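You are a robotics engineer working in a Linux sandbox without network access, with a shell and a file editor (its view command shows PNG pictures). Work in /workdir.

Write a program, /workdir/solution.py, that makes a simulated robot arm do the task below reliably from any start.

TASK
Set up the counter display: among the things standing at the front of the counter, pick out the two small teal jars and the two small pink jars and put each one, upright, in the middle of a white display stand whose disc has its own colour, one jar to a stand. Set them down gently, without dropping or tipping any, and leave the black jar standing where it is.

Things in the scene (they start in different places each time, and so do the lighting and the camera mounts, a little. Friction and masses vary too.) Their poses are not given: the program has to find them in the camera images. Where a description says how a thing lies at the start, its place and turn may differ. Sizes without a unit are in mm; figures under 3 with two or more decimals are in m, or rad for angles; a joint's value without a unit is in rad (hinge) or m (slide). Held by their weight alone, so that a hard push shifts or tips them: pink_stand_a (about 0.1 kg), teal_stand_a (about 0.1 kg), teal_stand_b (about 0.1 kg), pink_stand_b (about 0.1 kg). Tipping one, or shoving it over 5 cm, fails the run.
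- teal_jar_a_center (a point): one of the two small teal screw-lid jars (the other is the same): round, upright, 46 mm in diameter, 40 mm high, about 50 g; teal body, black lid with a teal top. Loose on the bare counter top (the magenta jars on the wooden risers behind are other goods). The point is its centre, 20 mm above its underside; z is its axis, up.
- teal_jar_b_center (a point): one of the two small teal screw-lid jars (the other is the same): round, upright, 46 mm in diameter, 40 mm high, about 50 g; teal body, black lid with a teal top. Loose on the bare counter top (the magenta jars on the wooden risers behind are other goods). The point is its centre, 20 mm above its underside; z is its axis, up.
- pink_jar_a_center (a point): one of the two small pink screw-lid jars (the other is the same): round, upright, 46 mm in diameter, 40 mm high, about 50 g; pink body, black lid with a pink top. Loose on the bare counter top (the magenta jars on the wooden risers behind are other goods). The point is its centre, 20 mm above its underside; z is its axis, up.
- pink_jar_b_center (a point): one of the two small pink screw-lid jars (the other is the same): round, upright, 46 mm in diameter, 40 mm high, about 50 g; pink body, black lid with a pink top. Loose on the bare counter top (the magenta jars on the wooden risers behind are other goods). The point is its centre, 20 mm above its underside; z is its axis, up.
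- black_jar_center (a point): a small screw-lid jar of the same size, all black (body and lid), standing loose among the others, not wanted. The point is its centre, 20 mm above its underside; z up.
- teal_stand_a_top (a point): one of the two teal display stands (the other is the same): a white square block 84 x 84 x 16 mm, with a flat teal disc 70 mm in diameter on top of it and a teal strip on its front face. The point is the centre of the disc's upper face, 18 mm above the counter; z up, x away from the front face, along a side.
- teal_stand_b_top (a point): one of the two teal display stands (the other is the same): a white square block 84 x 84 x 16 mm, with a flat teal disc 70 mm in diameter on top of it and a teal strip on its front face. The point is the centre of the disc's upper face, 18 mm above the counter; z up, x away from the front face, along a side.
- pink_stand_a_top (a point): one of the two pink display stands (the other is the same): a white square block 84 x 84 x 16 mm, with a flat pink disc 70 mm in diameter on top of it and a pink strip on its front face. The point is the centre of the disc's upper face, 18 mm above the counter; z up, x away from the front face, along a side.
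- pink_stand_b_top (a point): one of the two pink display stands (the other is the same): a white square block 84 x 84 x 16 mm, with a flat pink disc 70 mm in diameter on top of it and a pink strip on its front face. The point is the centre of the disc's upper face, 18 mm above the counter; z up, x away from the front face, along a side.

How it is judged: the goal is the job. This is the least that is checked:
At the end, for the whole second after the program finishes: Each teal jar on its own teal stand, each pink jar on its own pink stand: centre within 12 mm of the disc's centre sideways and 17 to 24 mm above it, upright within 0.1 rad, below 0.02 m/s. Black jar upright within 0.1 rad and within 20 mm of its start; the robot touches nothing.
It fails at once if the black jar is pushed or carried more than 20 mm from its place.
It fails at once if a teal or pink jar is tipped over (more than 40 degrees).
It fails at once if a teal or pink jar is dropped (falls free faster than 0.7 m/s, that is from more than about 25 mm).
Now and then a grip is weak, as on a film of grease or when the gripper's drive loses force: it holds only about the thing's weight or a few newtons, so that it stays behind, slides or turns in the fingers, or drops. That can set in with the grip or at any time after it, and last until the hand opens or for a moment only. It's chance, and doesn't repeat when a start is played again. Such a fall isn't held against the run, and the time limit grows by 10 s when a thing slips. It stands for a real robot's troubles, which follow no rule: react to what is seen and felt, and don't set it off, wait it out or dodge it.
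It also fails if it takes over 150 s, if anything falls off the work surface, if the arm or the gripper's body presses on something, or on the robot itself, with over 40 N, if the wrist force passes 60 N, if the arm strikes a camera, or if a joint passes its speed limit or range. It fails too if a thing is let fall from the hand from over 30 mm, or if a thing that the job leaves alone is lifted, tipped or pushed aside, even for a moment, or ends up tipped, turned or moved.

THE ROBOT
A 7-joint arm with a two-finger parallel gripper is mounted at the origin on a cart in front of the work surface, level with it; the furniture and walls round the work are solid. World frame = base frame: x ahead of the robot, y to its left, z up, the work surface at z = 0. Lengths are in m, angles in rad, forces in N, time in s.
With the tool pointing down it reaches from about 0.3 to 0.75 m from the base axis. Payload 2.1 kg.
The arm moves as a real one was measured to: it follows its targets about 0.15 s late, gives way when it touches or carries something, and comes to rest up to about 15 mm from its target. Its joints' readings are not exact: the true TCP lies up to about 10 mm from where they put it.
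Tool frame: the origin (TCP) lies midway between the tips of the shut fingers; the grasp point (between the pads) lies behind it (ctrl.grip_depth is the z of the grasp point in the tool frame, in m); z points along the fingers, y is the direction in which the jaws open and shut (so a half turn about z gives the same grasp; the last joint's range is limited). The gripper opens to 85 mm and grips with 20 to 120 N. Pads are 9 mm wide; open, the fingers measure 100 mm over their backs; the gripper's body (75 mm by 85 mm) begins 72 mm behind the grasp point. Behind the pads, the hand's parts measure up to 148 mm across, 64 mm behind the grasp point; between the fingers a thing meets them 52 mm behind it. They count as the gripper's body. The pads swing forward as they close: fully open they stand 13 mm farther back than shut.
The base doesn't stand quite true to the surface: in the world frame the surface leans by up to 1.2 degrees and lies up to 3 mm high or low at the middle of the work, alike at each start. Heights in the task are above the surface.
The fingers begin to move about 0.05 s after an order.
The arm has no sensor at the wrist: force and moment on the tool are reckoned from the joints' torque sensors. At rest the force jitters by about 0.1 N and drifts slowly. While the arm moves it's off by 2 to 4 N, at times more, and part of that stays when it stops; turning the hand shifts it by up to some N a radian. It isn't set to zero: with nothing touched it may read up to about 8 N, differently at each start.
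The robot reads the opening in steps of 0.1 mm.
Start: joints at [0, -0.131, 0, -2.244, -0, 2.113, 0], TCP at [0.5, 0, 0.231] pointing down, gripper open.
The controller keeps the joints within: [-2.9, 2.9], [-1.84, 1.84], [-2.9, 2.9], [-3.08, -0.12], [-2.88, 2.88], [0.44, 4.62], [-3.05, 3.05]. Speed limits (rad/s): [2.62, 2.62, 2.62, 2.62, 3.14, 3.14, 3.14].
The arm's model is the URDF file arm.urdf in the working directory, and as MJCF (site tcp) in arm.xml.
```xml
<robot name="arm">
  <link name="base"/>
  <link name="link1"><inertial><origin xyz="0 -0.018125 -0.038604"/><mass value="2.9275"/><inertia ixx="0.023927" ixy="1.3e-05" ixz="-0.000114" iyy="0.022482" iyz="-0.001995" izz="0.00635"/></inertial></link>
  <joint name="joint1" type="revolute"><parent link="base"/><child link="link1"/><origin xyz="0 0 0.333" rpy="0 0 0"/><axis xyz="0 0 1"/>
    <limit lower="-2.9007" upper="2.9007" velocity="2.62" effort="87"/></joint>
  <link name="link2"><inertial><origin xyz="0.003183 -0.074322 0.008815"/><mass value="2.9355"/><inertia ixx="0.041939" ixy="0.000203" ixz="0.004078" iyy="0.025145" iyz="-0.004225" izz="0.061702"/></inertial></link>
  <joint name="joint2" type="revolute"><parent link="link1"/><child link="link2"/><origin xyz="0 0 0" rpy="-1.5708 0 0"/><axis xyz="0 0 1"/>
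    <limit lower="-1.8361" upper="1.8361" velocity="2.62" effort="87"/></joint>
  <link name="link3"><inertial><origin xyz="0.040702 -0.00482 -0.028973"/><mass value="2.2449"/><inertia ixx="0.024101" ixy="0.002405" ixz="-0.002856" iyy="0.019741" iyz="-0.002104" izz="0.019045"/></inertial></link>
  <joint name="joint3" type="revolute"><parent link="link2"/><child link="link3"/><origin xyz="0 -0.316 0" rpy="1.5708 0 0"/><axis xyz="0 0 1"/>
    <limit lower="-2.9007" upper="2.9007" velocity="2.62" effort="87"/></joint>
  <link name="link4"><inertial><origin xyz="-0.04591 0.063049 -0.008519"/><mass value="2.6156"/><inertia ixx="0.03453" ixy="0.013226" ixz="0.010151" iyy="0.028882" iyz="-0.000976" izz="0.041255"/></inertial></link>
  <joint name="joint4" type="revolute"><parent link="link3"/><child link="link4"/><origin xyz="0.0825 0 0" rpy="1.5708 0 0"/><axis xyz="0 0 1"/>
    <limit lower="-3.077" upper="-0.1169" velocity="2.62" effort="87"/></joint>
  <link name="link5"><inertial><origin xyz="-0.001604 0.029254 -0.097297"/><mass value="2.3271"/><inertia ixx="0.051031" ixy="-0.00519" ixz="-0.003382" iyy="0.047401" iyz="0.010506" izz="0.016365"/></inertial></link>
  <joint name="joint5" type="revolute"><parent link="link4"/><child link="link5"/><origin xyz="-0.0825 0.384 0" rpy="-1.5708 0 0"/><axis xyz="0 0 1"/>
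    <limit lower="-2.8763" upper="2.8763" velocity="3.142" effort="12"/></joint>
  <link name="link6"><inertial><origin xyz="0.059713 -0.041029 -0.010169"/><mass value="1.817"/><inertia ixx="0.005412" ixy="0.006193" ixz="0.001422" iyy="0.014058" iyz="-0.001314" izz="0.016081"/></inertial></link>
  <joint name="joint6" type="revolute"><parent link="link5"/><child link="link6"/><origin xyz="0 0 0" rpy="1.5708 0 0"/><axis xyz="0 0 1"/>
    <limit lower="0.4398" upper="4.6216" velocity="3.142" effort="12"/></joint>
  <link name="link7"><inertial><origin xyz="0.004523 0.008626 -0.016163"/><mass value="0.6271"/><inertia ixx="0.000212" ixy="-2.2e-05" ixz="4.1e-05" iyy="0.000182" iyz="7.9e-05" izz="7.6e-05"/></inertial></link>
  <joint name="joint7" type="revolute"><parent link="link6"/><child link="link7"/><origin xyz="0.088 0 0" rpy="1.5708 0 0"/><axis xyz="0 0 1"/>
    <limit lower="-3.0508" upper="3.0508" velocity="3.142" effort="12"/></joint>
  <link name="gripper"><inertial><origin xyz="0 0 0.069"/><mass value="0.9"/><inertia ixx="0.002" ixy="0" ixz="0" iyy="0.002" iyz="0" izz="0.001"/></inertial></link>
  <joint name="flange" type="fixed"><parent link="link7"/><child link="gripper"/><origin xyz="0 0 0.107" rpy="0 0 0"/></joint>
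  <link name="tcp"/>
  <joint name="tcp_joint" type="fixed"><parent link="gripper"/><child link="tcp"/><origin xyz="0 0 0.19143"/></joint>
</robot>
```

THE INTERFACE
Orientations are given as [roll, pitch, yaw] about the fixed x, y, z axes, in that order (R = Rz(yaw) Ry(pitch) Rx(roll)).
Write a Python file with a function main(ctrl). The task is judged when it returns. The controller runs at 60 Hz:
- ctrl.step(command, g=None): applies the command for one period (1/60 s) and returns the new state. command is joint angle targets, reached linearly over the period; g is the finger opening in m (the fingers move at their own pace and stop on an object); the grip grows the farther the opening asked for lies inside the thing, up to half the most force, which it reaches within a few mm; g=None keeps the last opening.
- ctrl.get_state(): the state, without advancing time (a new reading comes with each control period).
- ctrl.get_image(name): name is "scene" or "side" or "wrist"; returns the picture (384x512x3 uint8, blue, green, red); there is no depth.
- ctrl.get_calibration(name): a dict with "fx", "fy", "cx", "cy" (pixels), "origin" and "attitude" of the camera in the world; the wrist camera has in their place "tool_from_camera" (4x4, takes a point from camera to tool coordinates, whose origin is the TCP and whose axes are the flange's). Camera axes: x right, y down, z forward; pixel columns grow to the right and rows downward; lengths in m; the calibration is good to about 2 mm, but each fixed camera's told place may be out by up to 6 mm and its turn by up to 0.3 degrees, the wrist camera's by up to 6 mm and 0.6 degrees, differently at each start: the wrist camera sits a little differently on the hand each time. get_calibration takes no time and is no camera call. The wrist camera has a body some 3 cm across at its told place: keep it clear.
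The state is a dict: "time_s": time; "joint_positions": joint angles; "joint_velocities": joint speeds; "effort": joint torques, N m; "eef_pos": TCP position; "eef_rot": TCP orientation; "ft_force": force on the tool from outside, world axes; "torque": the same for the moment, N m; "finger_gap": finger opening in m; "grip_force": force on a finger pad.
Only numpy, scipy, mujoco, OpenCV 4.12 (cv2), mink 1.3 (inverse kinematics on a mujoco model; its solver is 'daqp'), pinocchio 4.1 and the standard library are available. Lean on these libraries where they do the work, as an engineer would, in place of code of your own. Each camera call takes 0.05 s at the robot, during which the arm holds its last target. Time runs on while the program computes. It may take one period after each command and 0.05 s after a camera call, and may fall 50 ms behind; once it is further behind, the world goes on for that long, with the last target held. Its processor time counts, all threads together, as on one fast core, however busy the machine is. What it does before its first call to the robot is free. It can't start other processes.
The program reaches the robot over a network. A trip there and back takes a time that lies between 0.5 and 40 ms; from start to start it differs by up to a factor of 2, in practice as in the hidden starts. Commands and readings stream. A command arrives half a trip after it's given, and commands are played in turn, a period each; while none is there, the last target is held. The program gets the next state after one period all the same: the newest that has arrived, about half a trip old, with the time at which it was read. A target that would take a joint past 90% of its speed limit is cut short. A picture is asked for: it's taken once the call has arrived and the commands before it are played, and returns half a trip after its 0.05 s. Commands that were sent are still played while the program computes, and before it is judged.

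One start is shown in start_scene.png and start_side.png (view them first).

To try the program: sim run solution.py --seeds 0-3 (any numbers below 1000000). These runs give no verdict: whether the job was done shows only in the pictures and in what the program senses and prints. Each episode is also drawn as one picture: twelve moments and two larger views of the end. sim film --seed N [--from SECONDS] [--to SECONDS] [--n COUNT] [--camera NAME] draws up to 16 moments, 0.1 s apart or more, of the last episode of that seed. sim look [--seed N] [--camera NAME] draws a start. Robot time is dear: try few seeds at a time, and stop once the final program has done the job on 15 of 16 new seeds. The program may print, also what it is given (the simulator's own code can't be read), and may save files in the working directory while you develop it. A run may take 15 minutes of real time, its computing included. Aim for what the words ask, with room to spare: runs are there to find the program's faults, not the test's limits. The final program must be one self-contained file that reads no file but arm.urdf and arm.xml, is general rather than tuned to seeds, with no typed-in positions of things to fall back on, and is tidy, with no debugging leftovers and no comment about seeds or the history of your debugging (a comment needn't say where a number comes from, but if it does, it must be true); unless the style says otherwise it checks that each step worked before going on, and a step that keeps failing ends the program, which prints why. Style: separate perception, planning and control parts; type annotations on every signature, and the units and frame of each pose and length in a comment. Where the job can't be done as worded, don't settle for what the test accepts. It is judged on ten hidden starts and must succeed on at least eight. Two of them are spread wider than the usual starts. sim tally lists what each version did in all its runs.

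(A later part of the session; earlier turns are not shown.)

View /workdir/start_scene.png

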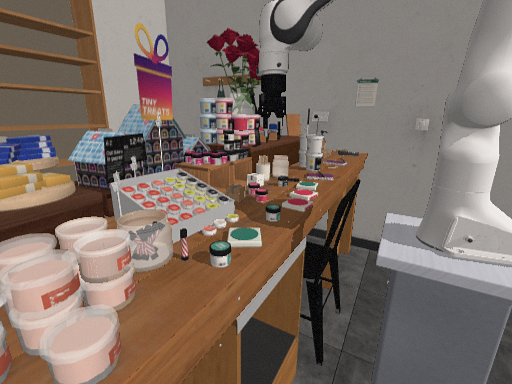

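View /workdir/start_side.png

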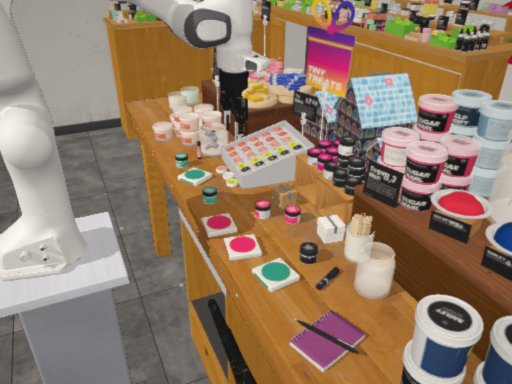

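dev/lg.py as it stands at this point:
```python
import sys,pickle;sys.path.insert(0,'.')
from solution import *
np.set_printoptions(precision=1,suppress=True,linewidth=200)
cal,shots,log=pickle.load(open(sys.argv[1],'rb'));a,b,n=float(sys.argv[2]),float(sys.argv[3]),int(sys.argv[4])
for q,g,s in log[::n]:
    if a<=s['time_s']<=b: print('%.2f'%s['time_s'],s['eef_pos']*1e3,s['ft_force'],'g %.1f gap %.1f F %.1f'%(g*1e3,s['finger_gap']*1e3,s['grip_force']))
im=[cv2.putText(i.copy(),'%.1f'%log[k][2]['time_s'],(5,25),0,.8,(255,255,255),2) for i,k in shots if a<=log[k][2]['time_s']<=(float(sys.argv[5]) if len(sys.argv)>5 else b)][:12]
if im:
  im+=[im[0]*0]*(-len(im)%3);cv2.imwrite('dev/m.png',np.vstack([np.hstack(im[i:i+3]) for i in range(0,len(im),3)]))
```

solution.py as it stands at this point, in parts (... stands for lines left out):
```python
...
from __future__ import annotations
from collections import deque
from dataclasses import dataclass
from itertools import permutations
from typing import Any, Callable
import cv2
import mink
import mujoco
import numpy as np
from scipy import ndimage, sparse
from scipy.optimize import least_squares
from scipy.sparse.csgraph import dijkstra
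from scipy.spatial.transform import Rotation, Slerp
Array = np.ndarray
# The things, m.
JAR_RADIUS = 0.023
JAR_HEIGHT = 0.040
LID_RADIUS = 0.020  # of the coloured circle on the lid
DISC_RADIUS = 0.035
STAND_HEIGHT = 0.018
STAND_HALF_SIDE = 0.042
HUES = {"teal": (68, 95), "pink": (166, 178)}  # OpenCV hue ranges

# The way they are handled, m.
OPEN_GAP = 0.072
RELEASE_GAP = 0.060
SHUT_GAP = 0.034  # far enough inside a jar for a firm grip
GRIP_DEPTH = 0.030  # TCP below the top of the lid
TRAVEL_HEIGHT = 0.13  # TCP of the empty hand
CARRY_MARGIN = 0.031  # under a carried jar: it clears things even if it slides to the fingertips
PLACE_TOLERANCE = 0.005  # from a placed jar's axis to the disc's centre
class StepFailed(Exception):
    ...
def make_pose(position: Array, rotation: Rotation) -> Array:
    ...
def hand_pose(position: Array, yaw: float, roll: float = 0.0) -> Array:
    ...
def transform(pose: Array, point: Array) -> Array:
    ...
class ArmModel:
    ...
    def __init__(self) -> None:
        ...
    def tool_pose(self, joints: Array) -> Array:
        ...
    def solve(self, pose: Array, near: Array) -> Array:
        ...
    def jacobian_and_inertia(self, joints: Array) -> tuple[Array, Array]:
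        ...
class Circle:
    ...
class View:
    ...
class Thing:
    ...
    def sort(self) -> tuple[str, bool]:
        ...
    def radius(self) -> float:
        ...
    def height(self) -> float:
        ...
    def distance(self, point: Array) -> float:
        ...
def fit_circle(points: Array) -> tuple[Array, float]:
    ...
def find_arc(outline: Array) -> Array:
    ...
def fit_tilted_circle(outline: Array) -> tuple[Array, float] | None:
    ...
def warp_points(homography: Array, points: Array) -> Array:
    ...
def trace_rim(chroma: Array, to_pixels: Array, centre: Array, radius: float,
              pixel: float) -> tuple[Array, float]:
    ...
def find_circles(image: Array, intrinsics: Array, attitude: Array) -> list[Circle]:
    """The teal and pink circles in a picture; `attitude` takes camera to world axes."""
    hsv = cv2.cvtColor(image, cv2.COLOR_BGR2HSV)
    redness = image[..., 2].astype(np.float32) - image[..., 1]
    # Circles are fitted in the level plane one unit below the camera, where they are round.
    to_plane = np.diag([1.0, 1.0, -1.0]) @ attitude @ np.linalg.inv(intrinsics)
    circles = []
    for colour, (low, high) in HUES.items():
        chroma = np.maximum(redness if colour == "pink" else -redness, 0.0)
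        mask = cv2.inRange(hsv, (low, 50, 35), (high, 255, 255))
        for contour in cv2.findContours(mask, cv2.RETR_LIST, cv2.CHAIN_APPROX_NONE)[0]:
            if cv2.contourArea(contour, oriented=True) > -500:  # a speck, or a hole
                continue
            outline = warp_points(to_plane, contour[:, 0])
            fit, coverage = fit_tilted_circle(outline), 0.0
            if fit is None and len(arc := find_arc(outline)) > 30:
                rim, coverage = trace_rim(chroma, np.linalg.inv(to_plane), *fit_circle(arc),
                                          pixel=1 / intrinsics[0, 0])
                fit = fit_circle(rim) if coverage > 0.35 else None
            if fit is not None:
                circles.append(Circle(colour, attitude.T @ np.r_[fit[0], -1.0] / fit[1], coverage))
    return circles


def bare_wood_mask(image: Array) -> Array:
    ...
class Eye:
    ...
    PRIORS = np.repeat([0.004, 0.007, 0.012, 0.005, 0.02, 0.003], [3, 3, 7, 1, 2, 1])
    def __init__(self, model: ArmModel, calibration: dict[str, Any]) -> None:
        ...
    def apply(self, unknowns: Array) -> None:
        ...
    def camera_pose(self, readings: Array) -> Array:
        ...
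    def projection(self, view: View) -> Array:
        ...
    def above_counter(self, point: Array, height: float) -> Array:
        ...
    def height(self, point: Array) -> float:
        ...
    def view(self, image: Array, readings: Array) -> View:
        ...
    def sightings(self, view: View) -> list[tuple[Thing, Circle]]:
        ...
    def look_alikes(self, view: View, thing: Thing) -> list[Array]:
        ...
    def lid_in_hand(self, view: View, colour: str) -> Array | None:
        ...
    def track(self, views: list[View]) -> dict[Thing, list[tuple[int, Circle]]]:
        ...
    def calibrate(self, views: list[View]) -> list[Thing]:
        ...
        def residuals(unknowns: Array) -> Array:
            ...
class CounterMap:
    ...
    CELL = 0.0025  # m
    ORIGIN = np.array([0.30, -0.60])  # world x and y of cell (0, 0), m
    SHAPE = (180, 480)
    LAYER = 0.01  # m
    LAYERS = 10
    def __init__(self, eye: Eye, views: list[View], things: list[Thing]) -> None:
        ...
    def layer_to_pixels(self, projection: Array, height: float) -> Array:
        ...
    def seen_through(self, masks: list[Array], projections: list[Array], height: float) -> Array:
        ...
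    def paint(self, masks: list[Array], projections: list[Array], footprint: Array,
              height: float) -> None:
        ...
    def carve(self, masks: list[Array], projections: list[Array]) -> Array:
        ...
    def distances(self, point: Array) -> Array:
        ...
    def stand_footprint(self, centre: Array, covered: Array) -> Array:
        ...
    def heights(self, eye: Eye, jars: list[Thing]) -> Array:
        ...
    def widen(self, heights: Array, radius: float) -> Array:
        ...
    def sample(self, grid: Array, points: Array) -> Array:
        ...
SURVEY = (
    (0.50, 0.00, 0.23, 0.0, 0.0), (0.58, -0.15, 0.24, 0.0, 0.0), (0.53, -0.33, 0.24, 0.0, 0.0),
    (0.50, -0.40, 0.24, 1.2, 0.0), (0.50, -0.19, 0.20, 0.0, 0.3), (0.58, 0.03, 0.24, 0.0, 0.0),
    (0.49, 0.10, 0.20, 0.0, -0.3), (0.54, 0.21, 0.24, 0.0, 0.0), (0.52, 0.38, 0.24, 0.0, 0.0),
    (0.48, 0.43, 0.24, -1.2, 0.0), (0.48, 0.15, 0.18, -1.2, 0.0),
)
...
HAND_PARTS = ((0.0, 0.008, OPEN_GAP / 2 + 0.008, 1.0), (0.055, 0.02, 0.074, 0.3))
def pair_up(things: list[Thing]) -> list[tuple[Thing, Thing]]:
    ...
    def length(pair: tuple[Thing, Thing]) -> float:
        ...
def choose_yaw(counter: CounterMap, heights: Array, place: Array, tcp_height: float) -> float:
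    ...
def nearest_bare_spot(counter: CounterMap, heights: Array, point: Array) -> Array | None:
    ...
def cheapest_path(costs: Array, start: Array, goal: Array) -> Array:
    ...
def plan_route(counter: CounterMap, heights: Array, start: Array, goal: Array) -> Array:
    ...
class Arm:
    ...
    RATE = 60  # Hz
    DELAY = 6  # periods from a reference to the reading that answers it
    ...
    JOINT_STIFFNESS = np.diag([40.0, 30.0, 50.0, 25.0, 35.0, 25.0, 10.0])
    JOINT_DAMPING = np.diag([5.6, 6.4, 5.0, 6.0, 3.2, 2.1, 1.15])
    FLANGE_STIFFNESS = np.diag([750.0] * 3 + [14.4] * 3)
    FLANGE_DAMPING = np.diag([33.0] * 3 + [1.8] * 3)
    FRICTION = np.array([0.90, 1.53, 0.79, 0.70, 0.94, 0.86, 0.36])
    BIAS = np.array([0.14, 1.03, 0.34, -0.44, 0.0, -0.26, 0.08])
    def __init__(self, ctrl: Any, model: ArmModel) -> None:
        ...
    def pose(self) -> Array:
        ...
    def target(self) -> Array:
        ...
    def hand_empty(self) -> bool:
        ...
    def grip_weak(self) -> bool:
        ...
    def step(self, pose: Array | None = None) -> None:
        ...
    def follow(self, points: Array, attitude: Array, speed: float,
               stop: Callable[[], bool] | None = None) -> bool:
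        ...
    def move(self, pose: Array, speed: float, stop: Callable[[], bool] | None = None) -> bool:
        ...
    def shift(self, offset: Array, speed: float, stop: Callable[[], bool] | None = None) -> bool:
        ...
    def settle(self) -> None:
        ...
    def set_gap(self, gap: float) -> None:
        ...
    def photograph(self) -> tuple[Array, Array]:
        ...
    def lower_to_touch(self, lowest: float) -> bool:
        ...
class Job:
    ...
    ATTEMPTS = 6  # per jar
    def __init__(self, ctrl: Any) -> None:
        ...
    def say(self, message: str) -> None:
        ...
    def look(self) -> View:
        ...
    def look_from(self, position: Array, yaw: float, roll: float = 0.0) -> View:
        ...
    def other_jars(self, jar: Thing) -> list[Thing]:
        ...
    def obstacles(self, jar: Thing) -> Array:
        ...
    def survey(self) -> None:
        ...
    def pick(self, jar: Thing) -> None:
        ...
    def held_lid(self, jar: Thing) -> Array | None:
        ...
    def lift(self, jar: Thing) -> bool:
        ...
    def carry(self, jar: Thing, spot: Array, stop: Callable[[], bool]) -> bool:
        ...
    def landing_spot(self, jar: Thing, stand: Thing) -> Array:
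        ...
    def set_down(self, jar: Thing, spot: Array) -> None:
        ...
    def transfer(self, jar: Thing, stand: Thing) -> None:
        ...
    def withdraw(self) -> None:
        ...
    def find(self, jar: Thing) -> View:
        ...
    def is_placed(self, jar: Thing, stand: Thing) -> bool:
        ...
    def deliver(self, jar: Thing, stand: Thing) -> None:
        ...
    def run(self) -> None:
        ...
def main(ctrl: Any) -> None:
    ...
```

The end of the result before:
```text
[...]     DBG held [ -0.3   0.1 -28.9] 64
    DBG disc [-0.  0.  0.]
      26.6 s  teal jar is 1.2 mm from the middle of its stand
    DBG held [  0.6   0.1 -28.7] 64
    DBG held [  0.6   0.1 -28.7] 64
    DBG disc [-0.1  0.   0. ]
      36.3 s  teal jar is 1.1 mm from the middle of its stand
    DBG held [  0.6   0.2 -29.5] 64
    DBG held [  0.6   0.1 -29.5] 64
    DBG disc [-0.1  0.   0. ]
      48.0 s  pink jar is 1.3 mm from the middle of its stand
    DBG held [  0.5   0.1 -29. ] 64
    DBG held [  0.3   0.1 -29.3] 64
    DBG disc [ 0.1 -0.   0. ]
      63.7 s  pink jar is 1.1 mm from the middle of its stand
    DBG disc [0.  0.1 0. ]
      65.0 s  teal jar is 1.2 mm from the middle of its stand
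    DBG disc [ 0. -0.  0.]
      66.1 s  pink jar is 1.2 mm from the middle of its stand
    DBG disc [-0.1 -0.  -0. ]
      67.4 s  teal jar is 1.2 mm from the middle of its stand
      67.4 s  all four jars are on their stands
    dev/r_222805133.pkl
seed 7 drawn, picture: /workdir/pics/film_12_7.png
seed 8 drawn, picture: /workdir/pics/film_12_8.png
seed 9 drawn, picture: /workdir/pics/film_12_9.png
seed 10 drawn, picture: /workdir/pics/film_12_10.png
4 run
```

```bash
cd /workdir; python3 dev/lg.py dev/r_222806600.pkl 39.5 43 6 | cut -c1-90; python3 dev/lg.py dev/r_222814754.pkl 65 74 60; python3 - <<'E'
import cv2,numpy as np
cv2.imwrite('dev/m1.png',np.vstack([np.hstack([cv2.imread(f'pics/film_12_{s}.png')[675:,600:] for s in p]) for p in((7,8),(9,10))]))
E
```

View /workdir/dev/m.png

View /workdir/dev/m1.png

```text
39.56 [ 466.8 -350.9    9.4] [ 0.2 -2.   0. ] g 72.0 gap 72.0 F 0.0
39.72 [ 466.8 -350.9    9.2] [ 0.2 -2.2  0.7] g 34.0 gap 72.0 F 0.0
39.82 [ 466.8 -350.9    9.2] [ 0.2 -2.2  0.6] g 34.0 gap 59.8 F 0.0
39.92 [ 466.8 -351.     9.2] [-4.3 -0.6 18.9] g 34.0 gap 45.0 F 17.0
40.02 [ 468.3 -352.3   10.5] [ 0.1 -1.9  0.1] g 34.0 gap 43.3 F 63.7
40.12 [ 468.  -352.1    9.8] [ 1.6 -2.   4.9] g 34.0 gap 43.3 F 64.2
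40.22 [ 468.  -352.1    9.8] [ 1.6 -2.   3.8] g 34.0 gap 43.3 F 64.1
40.32 [ 467.7 -351.9   10.6] [ 0.6 -2.3 -1.8] g 34.0 gap 43.3 F 63.7
40.42 [ 467.2 -351.6   15.2] [-0.3 -2.8 -1.7] g 34.0 gap 43.3 F 63.8
40.52 [ 467.2 -351.8   24.3] [ 0.5 -3.3 -1.1] g 34.0 gap 45.3 F 10.8
40.62 [ 467.4 -352.    32.7] [ 0.8 -2.   1.4] g 34.0 gap 42.9 F 68.5
40.72 [ 467.3 -352.    34.4] [ 0.8 -2.  -1.1] g 34.0 gap 42.9 F 68.5
40.82 [ 466.9 -351.8   34.1] [ 0.8 -2.5 -0.7] g 34.0 gap 42.9 F 68.5
41.04 [ 466.9 -351.8   34.1] [ 0.9 -2.7 -0.9] g 34.0 gap 42.9 F 68.5
41.14 [ 466.9 -351.8   34.3] [ 0.9 -3.  -0.8] g 34.0 gap 42.9 F 68.5
41.24 [ 467.1 -352.    35.2] [ 1.4 -3.  -0.6] g 34.0 gap 42.9 F 68.5
41.34 [ 467.1 -352.    37.8] [ 0.1 -2.1 -0.9] g 34.0 gap 42.9 F 68.5
41.44 [ 468.8 -349.6   38.8] [ 0.6 -2.1 -0.7] g 34.0 gap 42.9 F 68.5
41.54 [ 472.8 -344.7   39. ] [-0.9 -2.  -1.8] g 34.0 gap 42.9 F 68.5
41.64 [ 479.3 -337.6   39.7] [-0.5 -3.3 -1. ] g 34.0 gap 42.9 F 68.5
41.74 [ 488.  -328.9   40.2] [ 0.3 -3.  -0.8] g 34.0 gap 42.9 F 68.5
41.84 [ 498.3 -318.8   40.2] [ 0.2 -2.7 -1. ] g 34.0 gap 42.9 F 68.5
41.94 [ 509.9 -307.4   40.1] [ 0.  -2.1  0. ] g 34.0 gap 42.9 F 68.5
42.04 [ 522.7 -294.8   40.1] [ 0.1 -3.3 -0.5] g 34.0 gap 42.9 F 68.5
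42.14 [ 535.4 -280.4   40.2] [ 1.3 -3.6  0.2] g 34.0 gap 42.9 F 68.5
42.24 [ 542.1 -261.7   40.3] [ 0.5 -2.6  0. ] g 34.0 gap 42.9 F 68.5
42.34 [ 547.1 -242.6   41.6] [-1.1 -2.2 -1.1] g 34.0 gap 42.9 F 68.5
42.44 [ 557.7 -227.5   48.4] [ 1.6 -2.7 -0.6] g 34.0 gap 42.9 F 68.5
42.54 [ 563.  -211.8   57.2] [ 0.1 -2.4  2.3] g 34.0 gap 42.9 F 68.5
42.64 [ 562.9 -194.7   60.3] [ 0.6 -3.2 -0.5] g 34.0 gap 42.9 F 68.5
42.74 [ 562.1 -178.1   59.8] [ 0.7 -2.  -0. ] g 34.0 gap 42.9 F 68.5
42.84 [ 561.9 -163.9   58.5] [ 0.5 -2.2 -1.5] g 34.0 gap 42.9 F 68.5
42.94 [ 562.2 -152.7   57.8] [ 0.1 -2.1 -0.3] g 34.0 gap 42.9 F 68.5
65.66 [432.7 -70.  129.7] [ 0.  -0.1  2.4] g 72.0 gap 72.0 F 0.0
66.72 [553.   29.3 131.6] [1.1 0.2 3.1] g 72.0 gap 72.0 F 0.0
67.78 [579.5  28.1 220.4] [ 0.3 -0.1  3.2] g 72.0 gap 72.0 F 0.0
68.84 [536.    6.8 239.9] [-1.2  1.4  2.1] g 72.0 gap 72.0 F 0.0
69.90 [501.   46.8 221.1] [-0.1 -0.1  1.9] g 72.0 gap 72.0 F 0.0
70.97 [497.   99.4 205.7] [-0.5  0.1  2.1] g 72.0 gap 72.0 F 0.0
71.97 [488.8 133.  190.8] [-1.   2.6  2.2] g 72.0 gap 72.0 F 0.0
73.03 [485.2 147.6 184.8] [-0.4  3.8  2. ] g 72.0 gap 72.0 F 0.0
```

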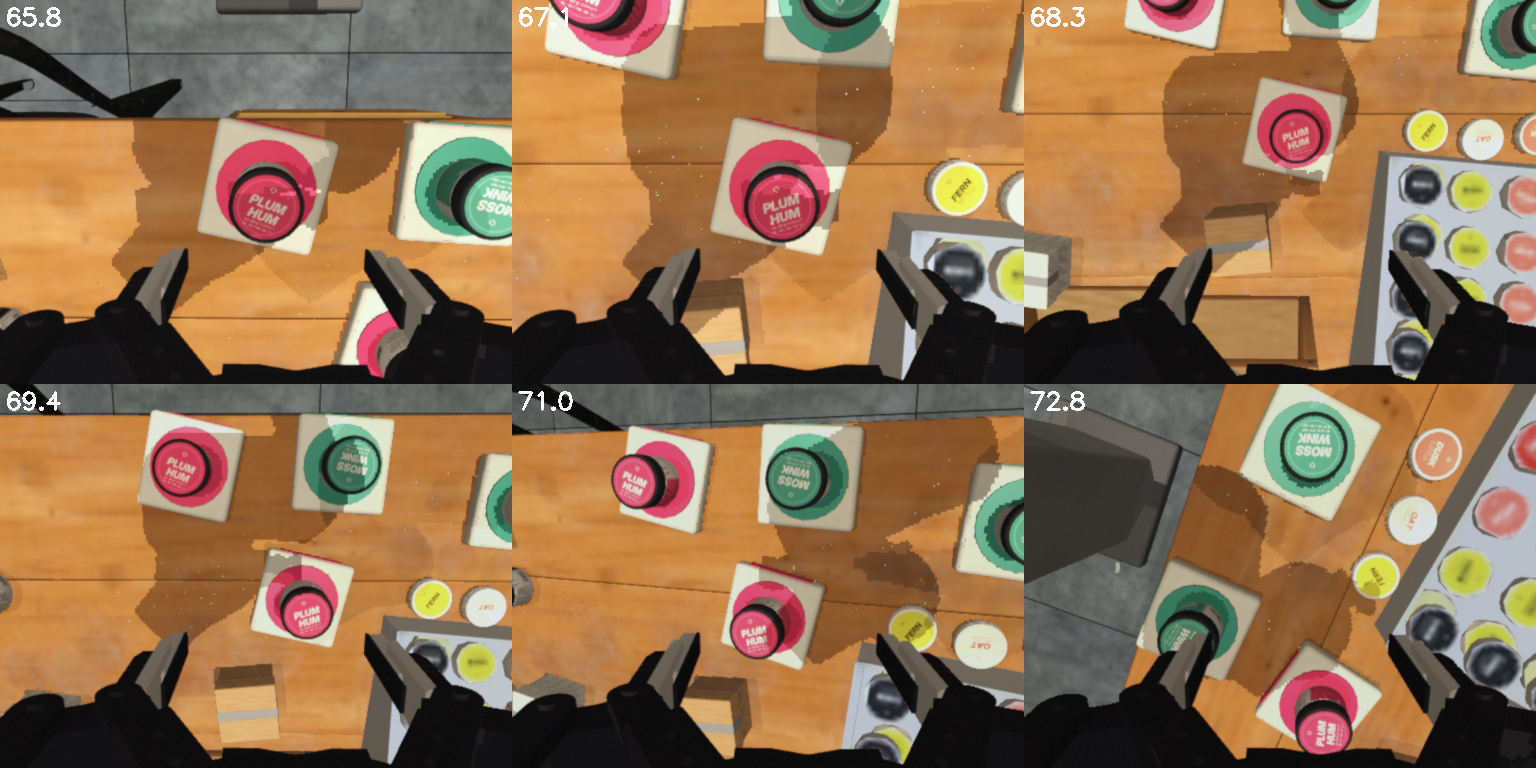

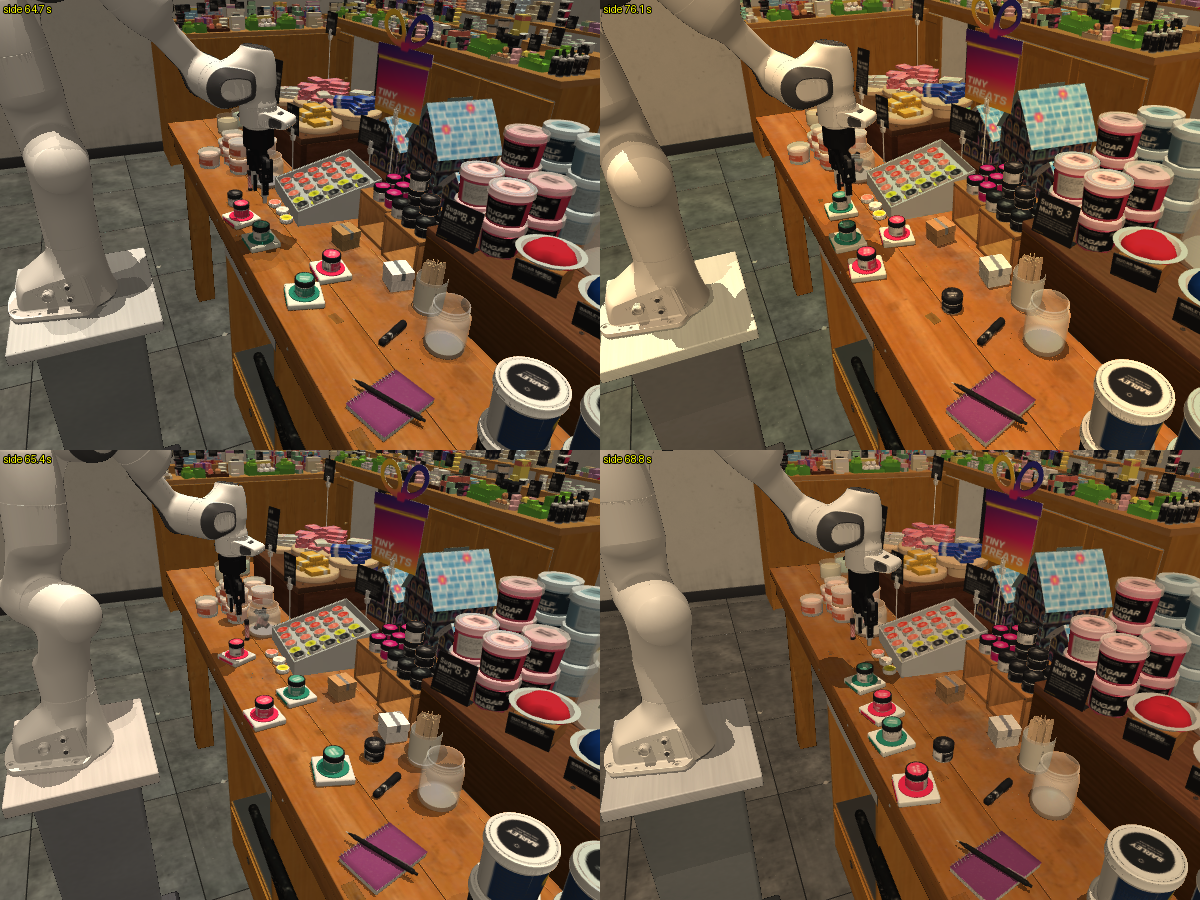

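```bash
cd /workdir; cat > dev/reg.py <<'E'
import sys,glob,pickle,collections;sys.path.insert(0,'.')
import solution
from solution import *
tot=collections.Counter();bad=[];hues=collections.defaultdict(list)
for F in sorted(glob.glob('dev/r_*')):
    cal,shots,log=pickle.load(open(F,'rb'));e=Eye(ArmModel(),cal)
    S=[(im,(log[k-1][2]['joint_positions']+log[k][2]['joint_positions'])/2) for im,k in shots];V=[e.view(*s) for s in S[:11]];th=e.calibrate(V)
    for i,s in enumerate(S):
        v=e.view(*s);T=e.model.tool_pose(v.readings+e.joint_offsets);h=e.height(T[:3,3]);sg=e.sightings(v)
        if i<11:
            for t,c in sg:
                ok=min(x.distance(t.top) for x in th if x.sort==t.sort)<.005;tot['survey',ok,c.coverage>.7]+=1
                if not ok: print('false',F,i,t,c.coverage)
                p=(e.intrinsics@(c.ray/c.ray[2])).astype(int)
                if not t.is_jar and 0<p[0]<512 and 0<p[1]<384: hues[t.colour].append(cv2.cvtColor(v.image,cv2.COLOR_BGR2HSV)[p[1],p[0]])
        elif .11<h<.14:
            c=[c.coverage for t,c in sg if t.is_jar and t.distance(T[:3,3])<.01];tot['hover',bool(c) and c[0]>.8]+=1
            if not c or c[0]<=.8: bad.append(v.image);print(F,i,c)
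        elif h<.11:
            ok=any(e.lid_in_hand(v,c) is not None for c in HUES);tot['hand',ok]+=1
            if not ok: bad.append(v.image);print(F,i,'hand')
print(sorted(tot.items()))
for k in hues: print(k,np.percentile(hues[k],[0,2,50,98,100],axis=0).T.tolist())
if bad: cv2.imwrite('dev/m.png',np.hstack(bad[:4]))
E
python3 dev/reg.py; python3 - <<'E'
s=open('solution.py').read()
s=s.replace("(166, 178)","(166, 179)")
s=s.replace("""(high, 255, 255))
        for contour""","""(high, 255, 255))
        # Cut along the lid's thin black rim, which blur tints with the colour on either side.
        mask[chroma < 0.5 * cv2.morphologyEx(chroma, cv2.MORPH_CLOSE, np.ones((7, 7)))] = 0
        for contour""")
open('solution.py','w').write(s)
E
python3 dev/reg.py
```

```text
dev/r_222814754.pkl 32 []
[(('hand', True), 74), (('hover', False), 1), (('hover', True), 61), (('survey', True, False), 52), (('survey', True, True), 203)]
teal [[19.0, 55.260000000000005, 79.0, 96.2600000000001, 150.0], [22.0, 26.38, 125.0, 150.62, 151.0], [19.0, 21.14, 159.5, 190.24, 192.0]]
pink [[170.0, 171.0, 173.0, 178.56, 179.0], [130.0, 132.44, 167.0, 187.56, 192.0], [126.0, 137.54, 223.5, 242.78, 243.0]]
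dev/r_222803561.pkl 19 hand
dev/r_222803561.pkl 20 []
[(('hand', False), 1), (('hand', True), 73), (('hover', False), 1), (('hover', True), 61), (('survey', True, False), 51), (('survey', True, True), 203)]
teal [[19.0, 55.260000000000005, 79.0, 96.2600000000001, 150.0], [22.0, 26.38, 125.0, 150.62, 151.0], [19.0, 21.14, 159.5, 190.24, 192.0]]
pink [[170.0, 171.0, 173.0, 176.8, 179.0], [130.0, 132.4, 168.0, 187.6, 192.0], [126.0, 137.4, 224.0, 242.8, 243.0]]
```

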